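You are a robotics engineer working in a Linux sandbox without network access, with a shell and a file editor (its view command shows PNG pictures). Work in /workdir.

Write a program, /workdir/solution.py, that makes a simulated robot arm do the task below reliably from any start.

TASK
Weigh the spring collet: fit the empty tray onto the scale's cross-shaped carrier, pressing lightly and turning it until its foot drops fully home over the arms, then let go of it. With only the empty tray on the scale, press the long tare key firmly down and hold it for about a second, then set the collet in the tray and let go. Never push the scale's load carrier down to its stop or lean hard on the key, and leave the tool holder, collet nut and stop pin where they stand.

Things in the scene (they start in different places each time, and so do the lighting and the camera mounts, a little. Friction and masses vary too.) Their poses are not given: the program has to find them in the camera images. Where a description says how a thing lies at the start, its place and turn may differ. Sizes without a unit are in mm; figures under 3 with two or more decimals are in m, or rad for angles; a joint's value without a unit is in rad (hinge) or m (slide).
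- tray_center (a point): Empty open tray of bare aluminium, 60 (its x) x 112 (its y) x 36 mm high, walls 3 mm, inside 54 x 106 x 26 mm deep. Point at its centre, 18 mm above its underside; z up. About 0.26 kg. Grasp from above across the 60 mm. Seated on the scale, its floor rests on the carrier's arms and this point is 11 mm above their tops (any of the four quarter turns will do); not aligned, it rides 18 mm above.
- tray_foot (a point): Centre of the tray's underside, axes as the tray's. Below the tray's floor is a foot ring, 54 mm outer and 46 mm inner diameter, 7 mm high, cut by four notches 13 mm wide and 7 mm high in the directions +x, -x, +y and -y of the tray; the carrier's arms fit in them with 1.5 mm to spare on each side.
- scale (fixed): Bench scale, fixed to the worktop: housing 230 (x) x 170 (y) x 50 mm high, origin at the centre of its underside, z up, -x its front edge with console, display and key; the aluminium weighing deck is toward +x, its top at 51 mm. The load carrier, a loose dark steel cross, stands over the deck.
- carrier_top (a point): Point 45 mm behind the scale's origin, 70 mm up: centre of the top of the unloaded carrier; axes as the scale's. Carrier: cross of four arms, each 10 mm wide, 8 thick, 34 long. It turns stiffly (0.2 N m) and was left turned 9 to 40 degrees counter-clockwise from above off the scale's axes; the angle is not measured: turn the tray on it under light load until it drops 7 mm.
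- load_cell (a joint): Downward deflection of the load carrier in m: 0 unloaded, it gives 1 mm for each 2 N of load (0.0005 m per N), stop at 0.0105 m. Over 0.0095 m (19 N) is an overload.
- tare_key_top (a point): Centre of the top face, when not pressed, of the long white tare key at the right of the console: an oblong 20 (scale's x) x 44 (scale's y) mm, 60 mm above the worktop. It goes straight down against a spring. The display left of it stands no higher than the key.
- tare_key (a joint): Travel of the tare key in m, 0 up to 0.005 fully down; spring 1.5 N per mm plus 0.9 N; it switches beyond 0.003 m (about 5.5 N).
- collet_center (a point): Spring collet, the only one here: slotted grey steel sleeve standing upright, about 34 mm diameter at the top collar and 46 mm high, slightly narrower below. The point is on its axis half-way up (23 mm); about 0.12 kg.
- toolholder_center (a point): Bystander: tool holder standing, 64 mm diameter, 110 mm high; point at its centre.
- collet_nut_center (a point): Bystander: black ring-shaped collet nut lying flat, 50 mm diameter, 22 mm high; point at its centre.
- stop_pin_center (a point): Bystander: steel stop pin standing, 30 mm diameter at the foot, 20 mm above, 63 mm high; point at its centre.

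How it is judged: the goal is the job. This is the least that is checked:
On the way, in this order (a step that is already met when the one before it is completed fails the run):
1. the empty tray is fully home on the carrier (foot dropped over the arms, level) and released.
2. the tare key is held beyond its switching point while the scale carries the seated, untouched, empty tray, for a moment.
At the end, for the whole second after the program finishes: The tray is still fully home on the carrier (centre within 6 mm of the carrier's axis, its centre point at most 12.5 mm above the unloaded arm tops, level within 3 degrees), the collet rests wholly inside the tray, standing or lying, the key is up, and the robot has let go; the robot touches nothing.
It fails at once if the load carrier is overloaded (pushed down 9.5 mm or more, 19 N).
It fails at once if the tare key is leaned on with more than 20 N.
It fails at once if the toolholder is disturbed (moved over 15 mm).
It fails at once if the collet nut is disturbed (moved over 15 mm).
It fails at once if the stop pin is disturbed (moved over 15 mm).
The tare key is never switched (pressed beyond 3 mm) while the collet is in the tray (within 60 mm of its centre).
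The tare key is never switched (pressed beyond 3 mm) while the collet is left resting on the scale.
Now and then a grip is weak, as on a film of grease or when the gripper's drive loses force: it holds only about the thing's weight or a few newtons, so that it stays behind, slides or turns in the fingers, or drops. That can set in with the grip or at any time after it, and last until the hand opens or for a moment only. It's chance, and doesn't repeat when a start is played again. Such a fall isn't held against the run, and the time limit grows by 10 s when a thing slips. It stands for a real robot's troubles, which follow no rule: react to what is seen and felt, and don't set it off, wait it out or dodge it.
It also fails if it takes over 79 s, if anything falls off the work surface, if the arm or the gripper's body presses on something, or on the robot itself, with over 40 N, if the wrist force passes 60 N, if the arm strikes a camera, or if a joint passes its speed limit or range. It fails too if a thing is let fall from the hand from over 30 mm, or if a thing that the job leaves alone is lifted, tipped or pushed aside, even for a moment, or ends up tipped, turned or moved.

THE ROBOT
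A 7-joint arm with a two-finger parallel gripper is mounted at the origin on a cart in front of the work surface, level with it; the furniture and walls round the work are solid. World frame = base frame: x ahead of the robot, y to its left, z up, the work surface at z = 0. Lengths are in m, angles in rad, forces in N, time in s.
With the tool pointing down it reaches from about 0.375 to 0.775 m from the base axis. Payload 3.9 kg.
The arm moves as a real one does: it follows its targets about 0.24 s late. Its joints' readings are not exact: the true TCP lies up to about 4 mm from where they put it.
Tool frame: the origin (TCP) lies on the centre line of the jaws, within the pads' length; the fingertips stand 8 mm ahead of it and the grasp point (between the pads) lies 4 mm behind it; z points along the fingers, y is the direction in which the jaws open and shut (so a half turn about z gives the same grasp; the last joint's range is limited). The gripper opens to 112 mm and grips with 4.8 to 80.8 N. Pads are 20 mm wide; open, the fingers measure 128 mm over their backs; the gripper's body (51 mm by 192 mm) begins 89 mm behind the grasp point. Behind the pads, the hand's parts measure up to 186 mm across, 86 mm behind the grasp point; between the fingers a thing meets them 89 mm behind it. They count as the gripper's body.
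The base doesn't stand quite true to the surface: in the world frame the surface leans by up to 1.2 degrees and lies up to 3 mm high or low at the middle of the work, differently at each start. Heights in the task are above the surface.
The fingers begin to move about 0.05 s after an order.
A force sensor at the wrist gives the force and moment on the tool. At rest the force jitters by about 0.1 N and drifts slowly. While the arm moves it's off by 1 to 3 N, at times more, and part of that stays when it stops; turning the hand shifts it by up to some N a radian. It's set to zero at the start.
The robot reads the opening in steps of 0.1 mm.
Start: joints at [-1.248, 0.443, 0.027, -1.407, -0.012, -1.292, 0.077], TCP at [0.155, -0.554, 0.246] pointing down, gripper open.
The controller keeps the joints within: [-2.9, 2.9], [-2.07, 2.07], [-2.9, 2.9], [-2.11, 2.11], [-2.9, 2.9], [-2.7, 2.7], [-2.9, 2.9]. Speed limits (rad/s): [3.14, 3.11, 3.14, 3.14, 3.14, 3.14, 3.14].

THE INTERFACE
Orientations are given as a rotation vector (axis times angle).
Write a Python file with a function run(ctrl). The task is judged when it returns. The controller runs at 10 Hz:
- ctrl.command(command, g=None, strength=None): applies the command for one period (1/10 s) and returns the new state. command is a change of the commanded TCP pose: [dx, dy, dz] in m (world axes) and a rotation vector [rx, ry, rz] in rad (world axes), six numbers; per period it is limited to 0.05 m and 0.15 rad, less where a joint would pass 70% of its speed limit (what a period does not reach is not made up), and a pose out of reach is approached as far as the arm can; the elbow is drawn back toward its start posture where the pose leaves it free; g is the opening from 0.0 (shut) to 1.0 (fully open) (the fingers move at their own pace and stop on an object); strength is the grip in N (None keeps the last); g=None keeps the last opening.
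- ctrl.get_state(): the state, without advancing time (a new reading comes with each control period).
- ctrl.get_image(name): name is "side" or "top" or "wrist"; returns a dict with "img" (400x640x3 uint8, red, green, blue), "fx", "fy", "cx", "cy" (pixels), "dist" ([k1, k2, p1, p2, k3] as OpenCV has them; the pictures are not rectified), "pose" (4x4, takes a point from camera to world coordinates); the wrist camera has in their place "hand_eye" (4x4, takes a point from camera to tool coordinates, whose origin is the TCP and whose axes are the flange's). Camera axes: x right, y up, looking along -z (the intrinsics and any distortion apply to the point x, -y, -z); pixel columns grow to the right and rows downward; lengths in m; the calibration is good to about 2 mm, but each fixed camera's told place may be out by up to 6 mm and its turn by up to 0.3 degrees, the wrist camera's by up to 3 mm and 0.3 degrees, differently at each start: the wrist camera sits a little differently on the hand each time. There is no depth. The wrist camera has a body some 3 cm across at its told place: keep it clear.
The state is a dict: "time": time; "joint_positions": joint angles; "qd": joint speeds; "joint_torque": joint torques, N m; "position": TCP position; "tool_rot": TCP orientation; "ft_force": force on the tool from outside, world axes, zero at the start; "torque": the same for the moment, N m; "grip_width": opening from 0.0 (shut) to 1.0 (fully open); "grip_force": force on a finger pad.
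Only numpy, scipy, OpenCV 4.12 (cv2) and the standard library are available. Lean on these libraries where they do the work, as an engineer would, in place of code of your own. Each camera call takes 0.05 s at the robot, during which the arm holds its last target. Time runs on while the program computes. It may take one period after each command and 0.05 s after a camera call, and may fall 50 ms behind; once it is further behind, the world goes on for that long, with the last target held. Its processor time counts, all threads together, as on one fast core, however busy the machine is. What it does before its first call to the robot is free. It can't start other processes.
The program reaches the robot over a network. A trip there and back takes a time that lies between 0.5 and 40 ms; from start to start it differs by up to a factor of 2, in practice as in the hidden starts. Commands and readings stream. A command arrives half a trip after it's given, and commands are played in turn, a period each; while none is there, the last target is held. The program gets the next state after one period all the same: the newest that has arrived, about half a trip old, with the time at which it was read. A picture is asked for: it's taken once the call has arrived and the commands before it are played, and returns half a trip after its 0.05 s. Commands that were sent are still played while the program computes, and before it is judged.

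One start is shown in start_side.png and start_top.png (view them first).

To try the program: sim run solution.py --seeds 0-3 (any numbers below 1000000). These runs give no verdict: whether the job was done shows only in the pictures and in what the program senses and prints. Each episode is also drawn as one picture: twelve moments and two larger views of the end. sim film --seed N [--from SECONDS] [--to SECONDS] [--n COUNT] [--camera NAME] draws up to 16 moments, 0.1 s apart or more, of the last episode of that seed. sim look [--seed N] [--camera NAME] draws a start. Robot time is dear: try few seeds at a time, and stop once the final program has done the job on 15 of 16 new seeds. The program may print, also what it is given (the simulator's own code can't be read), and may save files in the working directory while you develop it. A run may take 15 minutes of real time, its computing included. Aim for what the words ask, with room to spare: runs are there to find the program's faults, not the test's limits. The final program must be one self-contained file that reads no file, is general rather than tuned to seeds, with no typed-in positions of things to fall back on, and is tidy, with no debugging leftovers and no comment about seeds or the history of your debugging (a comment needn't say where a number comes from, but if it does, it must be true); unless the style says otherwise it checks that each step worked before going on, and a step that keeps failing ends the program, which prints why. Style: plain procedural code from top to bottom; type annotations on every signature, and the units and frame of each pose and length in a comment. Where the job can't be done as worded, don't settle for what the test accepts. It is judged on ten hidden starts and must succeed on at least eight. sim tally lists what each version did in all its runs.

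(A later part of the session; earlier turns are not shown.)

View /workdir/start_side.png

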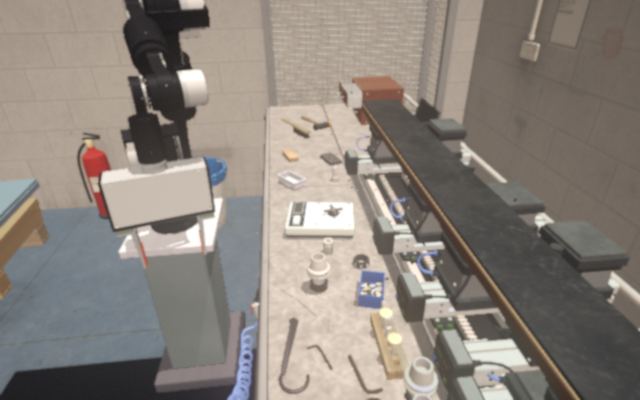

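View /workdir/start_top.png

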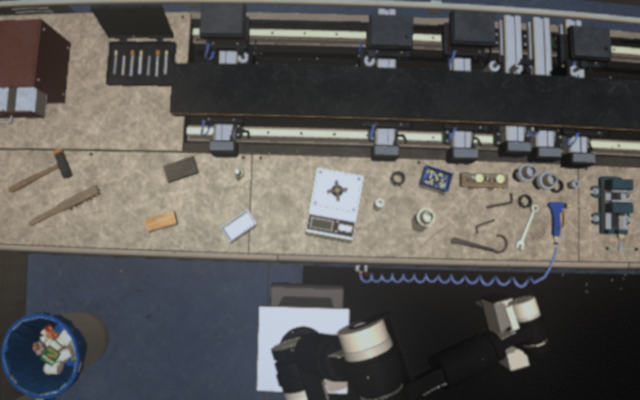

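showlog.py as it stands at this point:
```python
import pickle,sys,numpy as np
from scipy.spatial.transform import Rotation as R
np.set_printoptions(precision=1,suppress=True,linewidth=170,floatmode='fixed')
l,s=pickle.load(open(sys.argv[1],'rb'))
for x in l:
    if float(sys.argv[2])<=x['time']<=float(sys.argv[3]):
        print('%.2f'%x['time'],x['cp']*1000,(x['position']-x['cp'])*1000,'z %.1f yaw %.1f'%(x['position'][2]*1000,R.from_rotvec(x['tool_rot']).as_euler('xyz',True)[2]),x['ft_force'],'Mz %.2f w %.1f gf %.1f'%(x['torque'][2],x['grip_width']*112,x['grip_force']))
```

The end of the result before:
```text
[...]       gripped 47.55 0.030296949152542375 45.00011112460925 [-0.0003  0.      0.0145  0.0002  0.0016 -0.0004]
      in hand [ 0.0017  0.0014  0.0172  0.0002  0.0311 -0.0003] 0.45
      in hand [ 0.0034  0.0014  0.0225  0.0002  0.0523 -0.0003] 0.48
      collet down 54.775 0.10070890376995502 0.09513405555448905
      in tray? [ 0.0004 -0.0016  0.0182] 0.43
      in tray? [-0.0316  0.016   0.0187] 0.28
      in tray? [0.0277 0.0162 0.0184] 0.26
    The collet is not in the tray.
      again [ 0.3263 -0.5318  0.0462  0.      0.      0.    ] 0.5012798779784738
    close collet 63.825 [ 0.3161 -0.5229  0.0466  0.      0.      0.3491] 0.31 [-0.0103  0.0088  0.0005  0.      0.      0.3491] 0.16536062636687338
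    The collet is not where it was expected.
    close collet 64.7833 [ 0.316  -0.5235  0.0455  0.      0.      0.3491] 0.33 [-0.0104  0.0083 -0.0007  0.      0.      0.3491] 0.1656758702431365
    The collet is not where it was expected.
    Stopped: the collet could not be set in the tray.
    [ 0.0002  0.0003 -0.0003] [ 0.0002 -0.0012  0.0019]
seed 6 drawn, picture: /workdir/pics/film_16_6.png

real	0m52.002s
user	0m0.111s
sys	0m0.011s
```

```bash
cd /workdir; cat > peaks.py <<'E'
import pickle,sys,numpy as np
np.set_printoptions(precision=1,suppress=True)
for f in sys.argv[1:]:
    l,s=pickle.load(open(f'd/run_{f}.pkl','rb'));F=np.array([np.linalg.norm(x['ft_force']) for x in l])
    print(f,[(round(l[i]['time'],1),l[i]['ft_force'].round(0).tolist()) for i in range(3,len(l)-3) if F[i]>8 and F[i]==F[max(0,i-8):i+9].max()])
E
python3 peaks.py 20 28 6; python3 showlog.py d/run_28.pkl 9.5 12.5;  python3 showlog.py d/run_28.pkl 17 27; python3 - <<'E'
import pickle,cv2,numpy as np
o=[]
for f,idx in ((20,(5,6)),(28,(5,6,7,8,9,10,11)),(6,(6,9,11,13))):
    l,s=pickle.load(open(f'd/run_{f}.pkl','rb'))
    for i in idx:
        x=cv2.resize(s[i]['img'][90:310,220:480,::-1],None,fx=1.9,fy=1.9,interpolation=cv2.INTER_CUBIC);cv2.putText(x,f"{f} #{i} t={s[i]['state']['time']:.1f}",(5,20),0,.7,(0,255,255),2);o.append(x)
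o=o[:2]+o[3:]
cv2.imwrite('m.png',np.vstack([np.hstack(o[i:i+4]) for i in (0,4,8)]))
E
```

View /workdir/m.png

```text
20 [(12.7, [-3.0, 5.0, 27.0])]
28 [(33.3, [5.0, -3.0, 8.0]), (56.8, [-4.0, -7.0, 41.0])]
6 [(12.8, [-2.0, 5.0, 32.0]), (33.8, [-4.0, 2.0, 10.0])]
9.54 [557.7 383.4  60.3] [ 0.8  0.5 24.9] z 85.2 yaw -58.9 [ 0.0 -0.7 -0.5] Mz 0.00 w 74.9 gf 0.0
9.64 [557.7 383.4  59.1] [ 0.2  0.2 13.8] z 72.9 yaw -58.9 [ 0.4  0.2 -0.9] Mz 0.00 w 74.9 gf 0.0
9.74 [557.7 383.4  55.6] [-0.0  0.0 10.3] z 66.0 yaw -58.9 [-0.2  0.0 -0.3] Mz -0.00 w 74.9 gf 0.0
9.84 [557.7 383.4  49.8] [ 0.1  0.2 12.1] z 61.9 yaw -58.9 [-0.3  0.1  0.6] Mz -0.00 w 74.9 gf 0.0
9.94 [557.7 383.4  42.8] [ 0.2  0.3 14.9] z 57.7 yaw -58.9 [-0.0 -0.1  0.3] Mz 0.00 w 74.9 gf 0.0
10.04 [557.7 383.4  35.8] [ 0.1  0.3 16.4] z 52.2 yaw -58.9 [0.2 0.0 0.2] Mz -0.01 w 74.9 gf 0.0
10.14 [557.7 383.4  30.0] [-0.1  0.2 15.7] z 45.7 yaw -58.9 [0.0 0.3 0.4] Mz -0.00 w 74.9 gf 0.0
10.24 [557.7 383.4  26.5] [-0.4  0.2 12.6] z 39.0 yaw -58.9 [ 0.2 -0.5 -0.2] Mz -0.00 w 74.9 gf 0.0
10.34 [557.7 383.4  25.3] [-0.5  0.1  8.1] z 33.4 yaw -58.9 [-0.1 -0.3 -0.3] Mz 0.00 w 74.9 gf 0.0
10.44 [557.7 383.4  25.3] [-0.4 -0.2  4.3] z 29.6 yaw -58.9 [ 0.1 -0.3 -0.3] Mz 0.01 w 74.9 gf 0.0
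10.54 [557.7 383.4  25.3] [-0.2 -0.3  2.3] z 27.6 yaw -58.9 [ 0.1 -0.1 -0.1] Mz -0.01 w 74.9 gf 0.0
10.64 [557.7 383.4  25.3] [-0.1 -0.2  1.5] z 26.8 yaw -58.9 [-0.0 -0.1  0.3] Mz -0.00 w 74.9 gf 0.0
10.74 [557.7 383.4  25.3] [ 0.1 -0.2  1.2] z 26.5 yaw -58.9 [-0.0 -0.0  0.1] Mz 0.00 w 74.9 gf 0.0
10.84 [557.7 383.4  25.3] [ 0.1 -0.3  0.9] z 26.2 yaw -58.9 [-0.1 -0.1  0.2] Mz -0.00 w 72.3 gf 0.0
10.94 [557.7 383.4  25.3] [ 0.1 -0.3  0.9] z 26.1 yaw -58.9 [-0.0  0.0  0.3] Mz 0.00 w 61.5 gf 0.0
11.04 [557.7 383.4  25.3] [ 0.1 -0.3  0.8] z 26.1 yaw -58.9 [-0.1  0.0  0.9] Mz 0.00 w 59.7 gf 45.0
11.14 [557.7 383.4  25.3] [ 0.1 -0.3  0.8] z 26.1 yaw -58.9 [0.1 0.2 0.6] Mz -0.01 w 59.7 gf 45.0
11.24 [557.7 383.4  26.2] [ 0.1 -0.3 -0.0] z 26.1 yaw -58.9 [0.2 0.5 0.1] Mz -0.00 w 59.7 gf 45.0
11.34 [557.7 383.4  28.8] [ 0.1 -0.3 -2.7] z 26.1 yaw -58.9 [ 0.1  0.5 -0.2] Mz 0.01 w 59.7 gf 45.0
11.44 [557.7 383.4  33.3] [ 0.1 -0.3 -7.1] z 26.2 yaw -58.9 [ 0.0  0.4 -0.3] Mz -0.00 w 59.7 gf 45.0
11.54 [557.7 383.4  37.7] [ -0.3  -0.8 -11.6] z 26.2 yaw -58.9 [0.6 0.6 0.4] Mz 0.00 w 59.7 gf 45.0
11.64 [557.7 383.4  40.4] [ -2.3  -2.5 -13.6] z 26.8 yaw -58.9 [-0.1  0.0 -2.3] Mz -0.00 w 59.7 gf 45.0
11.74 [557.7 383.4  41.3] [ -2.6  -2.9 -10.7] z 30.6 yaw -58.8 [-0.1 -0.3 -2.3] Mz 0.00 w 59.7 gf 45.0
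11.84 [557.7 383.4  41.3] [-1.0 -1.9 -5.4] z 35.9 yaw -58.8 [ 0.3  0.3 -1.7] Mz 0.00 w 59.7 gf 45.0
11.94 [557.7 383.4  41.3] [-0.2 -1.3 -2.0] z 39.3 yaw -58.8 [ 0.1  0.4 -1.9] Mz 0.00 w 59.7 gf 45.0
12.04 [557.7 383.4  41.3] [ 0.2 -1.2 -0.5] z 40.8 yaw -58.8 [ 0.0  0.1 -2.1] Mz -0.00 w 59.7 gf 45.0
12.14 [557.7 383.4  41.3] [ 0.1 -0.8  0.0] z 41.3 yaw -58.8 [-0.1  0.2 -2.4] Mz -0.01 w 59.7 gf 45.0
12.30 [557.7 383.4  41.3] [ 0.1 -0.7  0.4] z 41.7 yaw -58.8 [-0.1 -0.0 -2.1] Mz -0.00 w 59.7 gf 45.0
12.40 [557.7 383.4  45.4] [ 0.1 -0.6 -3.5] z 41.8 yaw -58.8 [-0.0 -0.0 -2.3] Mz -0.01 w 59.7 gf 45.0
12.50 [557.7 383.4  57.6] [ -0.1  -0.6 -14.6] z 43.0 yaw -58.8 [ 0.1 -0.1 -2.6] Mz -0.00 w 59.7 gf 45.0
17.05 [602.1  18.2 105.7] [-2.2  2.6  4.1] z 109.8 yaw -11.6 [ 0.3  0.1 -1.9] Mz 0.01 w 59.7 gf 45.0
17.15 [602.1  18.2 104.7] [-1.0  1.2  4.1] z 108.8 yaw -12.0 [ 0.3  0.1 -2.2] Mz 0.00 w 59.7 gf 45.0
17.25 [602.1  18.2 104.7] [-1.0  0.3  2.8] z 107.5 yaw -12.1 [ 0.3  0.3 -2.2] Mz 0.01 w 59.7 gf 45.0
17.35 [602.1  18.2 104.7] [-1.3 -0.2  1.8] z 106.4 yaw -12.2 [ 0.0  0.0 -2.4] Mz 0.00 w 59.7 gf 45.0
17.45 [602.1  18.2 104.7] [-1.4 -0.4  1.3] z 105.9 yaw -12.3 [-0.1  0.1 -2.4] Mz 0.00 w 59.7 gf 45.0
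17.55 [602.1  18.2 104.7] [-0.9 -0.5  1.0] z 105.6 yaw -12.3 [ 0.1 -0.1 -2.4] Mz 0.00 w 59.7 gf 45.0
17.65 [602.1  18.2 104.7] [-0.6 -0.6  0.8] z 105.5 yaw -12.3 [ 0.1 -0.1 -2.1] Mz 0.00 w 59.7 gf 45.0
17.75 [602.1  18.2 104.7] [-0.4 -0.7  0.7] z 105.4 yaw -12.3 [ 0.0 -0.0 -2.2] Mz 0.00 w 59.7 gf 45.0
17.85 [602.2  18.2 104.6] [-0.4 -0.8  0.7] z 105.3 yaw -12.3 [ 0.1  0.0 -2.1] Mz 0.00 w 59.7 gf 45.0
17.95 [602.2  18.2 104.6] [-0.1 -0.9  0.8] z 105.4 yaw -12.4 [ 0.2 -0.1 -2.0] Mz 0.01 w 59.7 gf 45.0
18.05 [602.2  18.2 103.1] [ 0.0 -1.0  2.4] z 105.4 yaw -12.4 [ 0.1  0.1 -2.1] Mz 0.00 w 59.7 gf 45.0
18.15 [602.2  18.2 103.1] [ 0.5 -1.1  2.0] z 105.1 yaw -12.4 [ 0.3  0.1 -2.0] Mz 0.00 w 59.7 gf 45.0
18.25 [602.2  18.2 102.8] [ 0.7 -1.2  1.9] z 104.6 yaw -12.4 [ 0.2  0.1 -2.1] Mz 0.00 w 59.7 gf 45.0
18.35 [602.2  18.2 102.3] [ 0.8 -1.3  2.1] z 104.3 yaw -12.4 [ 0.2  0.1 -2.1] Mz -0.00 w 59.7 gf 45.0
18.45 [602.2  18.2 101.9] [ 1.0 -1.4  2.1] z 104.0 yaw -12.5 [ 0.2  0.0 -2.2] Mz 0.01 w 59.7 gf 45.0
18.55 [602.2  18.2 101.6] [ 1.2 -1.4  2.1] z 103.8 yaw -12.5 [ 0.2  0.3 -2.3] Mz 0.01 w 59.7 gf 45.0
18.65 [602.2  18.2 101.3] [ 1.3 -1.5  2.2] z 103.5 yaw -12.4 [ 0.3  0.2 -2.3] Mz 0.00 w 59.7 gf 45.0
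18.75 [602.2  18.2 101.0] [ 1.5 -1.6  2.2] z 103.2 yaw -12.4 [ 0.1  0.2 -2.2] Mz 0.00 w 59.7 gf 45.0
18.85 [602.2  18.2 100.8] [ 1.5 -1.7  2.1] z 103.0 yaw -12.4 [ 0.3 -0.2 -2.2] Mz -0.00 w 59.7 gf 45.0
18.95 [602.2  18.2 100.5] [ 0.8 -1.2  1.8] z 102.3 yaw -12.4 [-0.1  0.1 -2.2] Mz 0.00 w 59.7 gf 45.0
19.05 [602.2  18.2  99.9] [ 0.5 -0.8  1.9] z 101.8 yaw -12.3 [-0.0  0.1 -2.3] Mz -0.00 w 59.7 gf 45.0
19.15 [602.2  18.2  99.4] [ 0.3 -0.5  2.0] z 101.4 yaw -12.3 [ 0.1  0.2 -2.3] Mz -0.00 w 59.7 gf 45.0
19.25 [602.2  18.2  98.9] [ 0.2 -0.2  1.9] z 100.8 yaw -12.3 [ 0.0  0.1 -2.1] Mz -0.01 w 59.7 gf 45.0
19.35 [602.2  18.2  98.5] [ 0.1 -0.2  1.8] z 100.3 yaw -12.3 [ 0.0  0.1 -2.2] Mz 0.00 w 59.7 gf 45.0
19.45 [602.2  18.2  97.9] [ 0.1 -0.2  1.9] z 99.8 yaw -12.3 [ 0.0  0.0 -2.3] Mz -0.00 w 59.7 gf 45.0
19.55 [602.2  18.2  97.3] [ 0.1 -0.3  2.0] z 99.3 yaw -12.3 [ 0.1 -0.2 -2.3] Mz -0.00 w 59.7 gf 45.0
19.65 [602.2  18.2  96.8] [ 0.0 -0.3  1.9] z 98.7 yaw -12.3 [ 0.0 -0.1 -2.3] Mz -0.00 w 59.7 gf 45.0
19.75 [602.2  18.2  96.2] [ 0.1 -0.4  1.9] z 98.2 yaw -12.3 [-0.1  0.1 -2.2] Mz -0.01 w 59.7 gf 45.0
19.85 [602.2  18.2  95.8] [ 0.0 -0.4  1.9] z 97.6 yaw -12.3 [-0.0  0.0 -2.3] Mz -0.00 w 59.7 gf 45.0
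19.95 [602.2  18.2  95.2] [ 0.0 -0.4  2.0] z 97.1 yaw -12.3 [ 0.1  0.1 -2.1] Mz 0.00 w 59.7 gf 45.0
20.05 [602.2  18.2  94.8] [ 0.1 -0.4  1.9] z 96.7 yaw -12.3 [-0.1  0.4 -1.5] Mz 0.00 w 59.7 gf 45.0
20.15 [602.2  18.2  94.7] [ 0.1 -0.4  1.6] z 96.3 yaw -12.3 [ 0.1 -0.1 -0.6] Mz -0.01 w 59.7 gf 45.0
20.25 [602.2  18.2  94.6] [ 0.1 -0.4  1.3] z 95.9 yaw -12.3 [-0.2  0.0 -0.0] Mz 0.01 w 59.7 gf 45.0
20.35 [602.2  18.2  94.6] [ 0.1 -0.3  1.1] z 95.7 yaw -12.3 [-0.4 -0.0  0.4] Mz 0.01 w 59.7 gf 45.0
20.45 [602.2  18.2  94.6] [ 0.1 -0.3  1.0] z 95.6 yaw -12.3 [-0.4 -0.0  0.5] Mz 0.01 w 59.7 gf 45.0
20.55 [602.2  18.2  94.5] [ 0.2 -0.4  1.0] z 95.5 yaw -12.3 [-0.2 -0.1  0.6] Mz 0.00 w 59.7 gf 45.0
20.65 [602.2  18.2  94.5] [ 0.1 -0.4  0.9] z 95.4 yaw -12.3 [-0.3 -0.1  0.8] Mz -0.00 w 59.7 gf 45.0
20.75 [602.2  18.2  94.5] [ 0.1 -0.4  0.8] z 95.3 yaw -12.3 [-0.3 -0.2  1.0] Mz 0.00 w 59.7 gf 45.0
20.85 [602.2  18.2  94.5] [ 0.1 -0.4  0.8] z 95.3 yaw -12.0 [ 0.1 -0.8  1.1] Mz -0.02 w 59.7 gf 45.0
20.95 [602.2  18.2  94.5] [ 0.0 -0.4  0.6] z 95.1 yaw -11.5 [ 0.6 -0.5  1.3] Mz -0.01 w 59.7 gf 45.0
21.05 [602.2  18.2  94.5] [-0.2 -0.4  0.5] z 95.0 yaw -10.9 [ 0.9 -1.0  1.9] Mz -0.01 w 59.7 gf 45.0
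21.15 [602.2  18.2  94.7] [-0.3  0.7 -0.0] z 94.6 yaw -9.9 [ 0.2 -0.4  0.6] Mz 0.00 w 59.7 gf 45.0
21.25 [602.2  18.2  93.6] [-0.3  1.7  0.7] z 94.3 yaw -8.9 [-0.3 -0.2  1.9] Mz -0.01 w 59.7 gf 45.0
21.35 [602.2  18.2  93.9] [-0.4  1.6  0.0] z 93.9 yaw -8.0 [-0.4  0.8  2.4] Mz -0.01 w 59.7 gf 45.0
21.45 [602.2  18.2  93.8] [-0.4  1.1 -0.2] z 93.6 yaw -7.1 [-0.4  0.9  3.0] Mz -0.01 w 59.7 gf 45.0
21.55 [602.2  18.2  93.8] [-0.4  0.5 -0.5] z 93.4 yaw -6.2 [-0.3  1.2  3.2] Mz -0.02 w 59.7 gf 45.0
21.65 [602.2  18.1  93.7] [-0.4  0.0 -0.5] z 93.2 yaw -5.4 [-0.4  1.1  3.8] Mz -0.02 w 59.7 gf 45.0
21.75 [602.2  18.1  93.8] [-0.6 -0.2 -0.9] z 92.9 yaw -4.5 [-0.9  1.2  4.2] Mz -0.03 w 59.7 gf 45.0
21.85 [602.2  18.1  93.7] [-0.7 -0.4 -1.0] z 92.7 yaw -3.6 [-0.8  0.8  4.6] Mz -0.03 w 59.7 gf 45.0
21.95 [602.2  18.1  93.7] [-0.7 -0.6 -1.1] z 92.6 yaw -2.7 [-0.6  0.5  3.8] Mz -0.02 w 59.7 gf 45.0
22.05 [602.2  18.1  93.2] [-0.5 -0.6 -0.0] z 93.2 yaw -1.8 [-0.5 -0.0  2.9] Mz -0.02 w 59.7 gf 45.0
22.15 [602.2  18.1  93.3] [-0.5 -0.7  0.2] z 93.5 yaw -0.9 [-0.5 -0.0  2.3] Mz -0.01 w 59.7 gf 45.0
22.25 [602.2  18.1  93.4] [-0.2 -0.6  0.2] z 93.6 yaw -0.0 [ 0.0 -0.4  1.2] Mz 0.00 w 59.7 gf 45.0
22.35 [602.3  18.1  92.9] [ 0.0 -0.5  0.8] z 93.7 yaw 0.9 [ 0.6 -0.5  1.2] Mz -0.01 w 59.7 gf 45.0
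22.45 [602.3  18.1  93.0] [ 0.1 -0.5  0.7] z 93.7 yaw 1.7 [ 0.7 -0.5  1.3] Mz -0.02 w 59.7 gf 45.0
22.55 [602.4  18.1  93.1] [ 0.2 -0.3  0.7] z 93.8 yaw 2.5 [ 0.9 -0.4  1.8] Mz -0.01 w 59.7 gf 45.0
22.65 [602.5  18.1  93.4] [ 0.0 -0.3  0.5] z 93.8 yaw 2.9 [ 0.8 -0.2  1.7] Mz -0.02 w 59.7 gf 45.0
22.75 [602.6  18.1  93.3] [-0.1 -0.3  0.4] z 93.8 yaw 2.9 [ 0.8 -0.3  1.7] Mz -0.02 w 59.7 gf 45.0
22.85 [602.7  18.1  93.3] [-0.3 -0.6  0.5] z 93.8 yaw 2.4 [0.7 0.8 1.9] Mz -0.02 w 59.7 gf 45.0
22.95 [602.8  18.1  93.4] [-1.0 -2.0  0.5] z 93.9 yaw 1.5 [0.6 0.4 1.6] Mz -0.01 w 59.7 gf 45.0
23.05 [602.9  18.1  93.4] [-1.1 -2.2  1.0] z 94.4 yaw 0.7 [-0.6  0.0  0.8] Mz 0.02 w 59.7 gf 45.0
23.15 [603.0  18.1  93.4] [-0.3 -1.7  1.9] z 95.3 yaw -0.2 [ 0.2 -0.1 -2.3] Mz -0.00 w 59.7 gf 45.0
23.25 [603.2  18.1  92.9] [ 0.5 -0.8  3.3] z 96.2 yaw -0.9 [-0.2  0.2 -1.6] Mz -0.00 w 59.7 gf 45.0
23.35 [603.2  18.1  94.1] [ 0.8 -0.4  1.7] z 95.8 yaw -1.7 [ 0.4  0.1 -2.2] Mz -0.00 w 59.7 gf 45.0
23.45 [603.2  18.1  93.4] [ 0.2 -0.4  1.6] z 94.9 yaw -2.3 [ 0.1  0.1 -2.3] Mz 0.00 w 59.7 gf 45.0
23.55 [603.2  18.1  92.4] [ 0.2 -0.3  2.1] z 94.6 yaw -2.6 [ 0.1 -0.1 -1.9] Mz -0.00 w 59.7 gf 45.0
23.65 [603.2  18.1  92.3] [ 0.0 -0.3  1.8] z 94.1 yaw -2.8 [ 0.3 -0.0 -2.2] Mz 0.00 w 59.7 gf 45.0
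23.75 [603.2  18.1  91.6] [-0.1 -0.4  1.9] z 93.6 yaw -2.9 [ 0.9 -0.1 -2.0] Mz 0.02 w 59.7 gf 45.0
23.85 [603.2  18.1  91.2] [-0.2 -0.4  2.0] z 93.2 yaw -2.9 [ 1.6  0.2 -1.8] Mz 0.04 w 59.7 gf 45.0
23.95 [603.2  18.1  91.0] [-0.3 -0.4  1.9] z 92.9 yaw -2.9 [ 2.8  0.0 -1.5] Mz 0.07 w 59.7 gf 45.0
24.05 [603.2  18.1  90.9] [-0.2 -0.4  1.7] z 92.6 yaw -2.9 [ 1.9 -0.1 -1.7] Mz 0.04 w 59.7 gf 45.0
24.15 [603.2  18.1  90.4] [-0.1 -0.4  1.9] z 92.2 yaw -2.9 [ 1.3 -0.1 -1.9] Mz 0.03 w 59.7 gf 45.0
24.25 [603.2  18.1  90.0] [ 0.0 -0.4  2.0] z 91.9 yaw -2.9 [ 0.5 -0.2 -2.0] Mz 0.00 w 59.7 gf 45.0
24.35 [603.2  18.1  89.6] [ 0.2 -0.3  2.0] z 91.6 yaw -3.0 [ 0.0 -0.2 -2.3] Mz -0.00 w 59.7 gf 45.0
24.45 [603.2  18.1  89.1] [ 0.5 -0.3  2.2] z 91.2 yaw -3.0 [-0.0 -0.1 -2.0] Mz 0.00 w 59.7 gf 45.0
24.55 [603.2  18.1  88.9] [ 0.8 -0.3  2.0] z 90.9 yaw -3.0 [ 0.0 -0.0 -2.2] Mz -0.00 w 59.7 gf 45.0
24.65 [603.2  18.1  88.5] [ 1.1 -0.3  2.2] z 90.7 yaw -3.0 [-0.1 -0.1 -1.9] Mz -0.00 w 59.7 gf 45.0
24.75 [603.2  18.1  88.5] [ 1.3 -0.3  2.0] z 90.5 yaw -3.0 [-0.3 -0.1 -1.4] Mz -0.00 w 59.7 gf 45.0
24.85 [603.2  18.1  88.5] [ 1.1 -0.3  1.6] z 90.1 yaw -3.0 [ 0.4 -0.1 -0.7] Mz 0.00 w 59.7 gf 45.0
24.95 [603.2  18.1  88.4] [ 0.8 -0.3  1.3] z 89.7 yaw -3.0 [ 0.6  0.2 -0.3] Mz 0.01 w 59.7 gf 45.0
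25.05 [603.2  18.1  88.2] [ 0.6 -0.4  1.3] z 89.6 yaw -2.9 [ 0.5  0.1 -0.0] Mz -0.01 w 59.7 gf 45.0
25.15 [603.2  18.1  88.2] [ 0.5 -0.4  1.1] z 89.4 yaw -2.9 [0.7 0.0 0.3] Mz 0.00 w 59.7 gf 45.0
25.25 [603.2  18.1  88.2] [ 0.4 -0.4  1.0] z 89.2 yaw -2.9 [0.7 0.0 0.5] Mz 0.00 w 59.7 gf 45.0
25.35 [603.2  18.1  88.2] [ 0.3 -0.3  0.9] z 89.1 yaw -2.9 [ 0.8 -0.0  0.7] Mz -0.00 w 59.7 gf 45.0
25.45 [603.2  18.1  88.2] [ 0.2 -0.4  0.9] z 89.1 yaw -2.9 [ 0.9 -0.2  0.8] Mz -0.00 w 59.7 gf 45.0
25.55 [603.2  18.1  88.2] [ 0.2 -0.4  0.8] z 89.0 yaw -2.9 [ 0.9 -0.2  0.9] Mz 0.00 w 59.7 gf 45.0
25.65 [603.2  18.1  88.2] [-0.0 -0.3  0.7] z 88.8 yaw -2.9 [-0.1  0.1  0.4] Mz -0.00 w 62.4 gf 0.0
25.75 [603.2  18.1  88.2] [-0.2 -0.3  0.4] z 88.6 yaw -2.9 [-0.1 -0.0  0.2] Mz 0.00 w 72.2 gf 0.0
25.85 [603.2  18.1  88.2] [-0.2 -0.3  0.4] z 88.6 yaw -2.9 [-0.0  0.0  0.2] Mz -0.01 w 74.6 gf 0.0
25.95 [603.2  18.1  88.2] [-0.3 -0.4  0.4] z 88.6 yaw -2.9 [-0.0 -0.1  0.2] Mz -0.00 w 74.9 gf 0.0
26.05 [603.2  18.1  93.3] [-0.3 -0.4 -4.7] z 88.6 yaw -2.9 [-0.1 -0.0  0.2] Mz -0.00 w 74.9 gf 0.0
26.15 [603.2  18.1 108.7] [ -0.3  -0.3 -20.2] z 88.6 yaw -2.9 [ 0.4  0.0 -0.1] Mz 0.00 w 74.9 gf 0.0
26.25 [603.2  18.1 129.3] [ -3.5  -0.6 -38.9] z 90.4 yaw -2.9 [-0.4 -0.4 -1.5] Mz -0.01 w 74.9 gf 0.0
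26.35 [603.2  18.1 144.7] [ -2.9  -0.8 -42.0] z 102.7 yaw -2.9 [ 0.6 -0.4 -0.8] Mz 0.01 w 74.9 gf 0.0
26.45 [603.2  18.1 149.9] [ -0.9  -1.0 -29.4] z 120.4 yaw -3.0 [-0.0 -0.3  0.6] Mz 0.00 w 74.9 gf 0.0
26.55 [599.6  18.4 153.6] [  3.3  -1.4 -18.6] z 135.0 yaw -3.0 [-0.4  0.0  0.9] Mz 0.00 w 72.3 gf 0.0
26.65 [589.1  19.0 164.7] [ 13.0  -2.0 -20.4] z 144.3 yaw -3.0 [ 0.5  0.2 -0.1] Mz 0.01 w 61.5 gf 0.0
26.75 [571.6  20.1 183.3] [ 28.8  -1.8 -29.6] z 153.7 yaw -3.6 [ 1.8 -0.2  0.5] Mz 0.01 w 49.2 gf 0.0
26.85 [554.0  21.2 201.9] [ 37.1  -1.0 -36.8] z 165.1 yaw -4.7 [ 0.2 -0.1 -1.0] Mz 0.00 w 36.7 gf 0.0
26.95 [543.5  21.9 213.0] [ 34.3  -1.2 -32.5] z 180.5 yaw -6.4 [-0.7  0.0  0.5] Mz 0.01 w 24.3 gf 0.0
```

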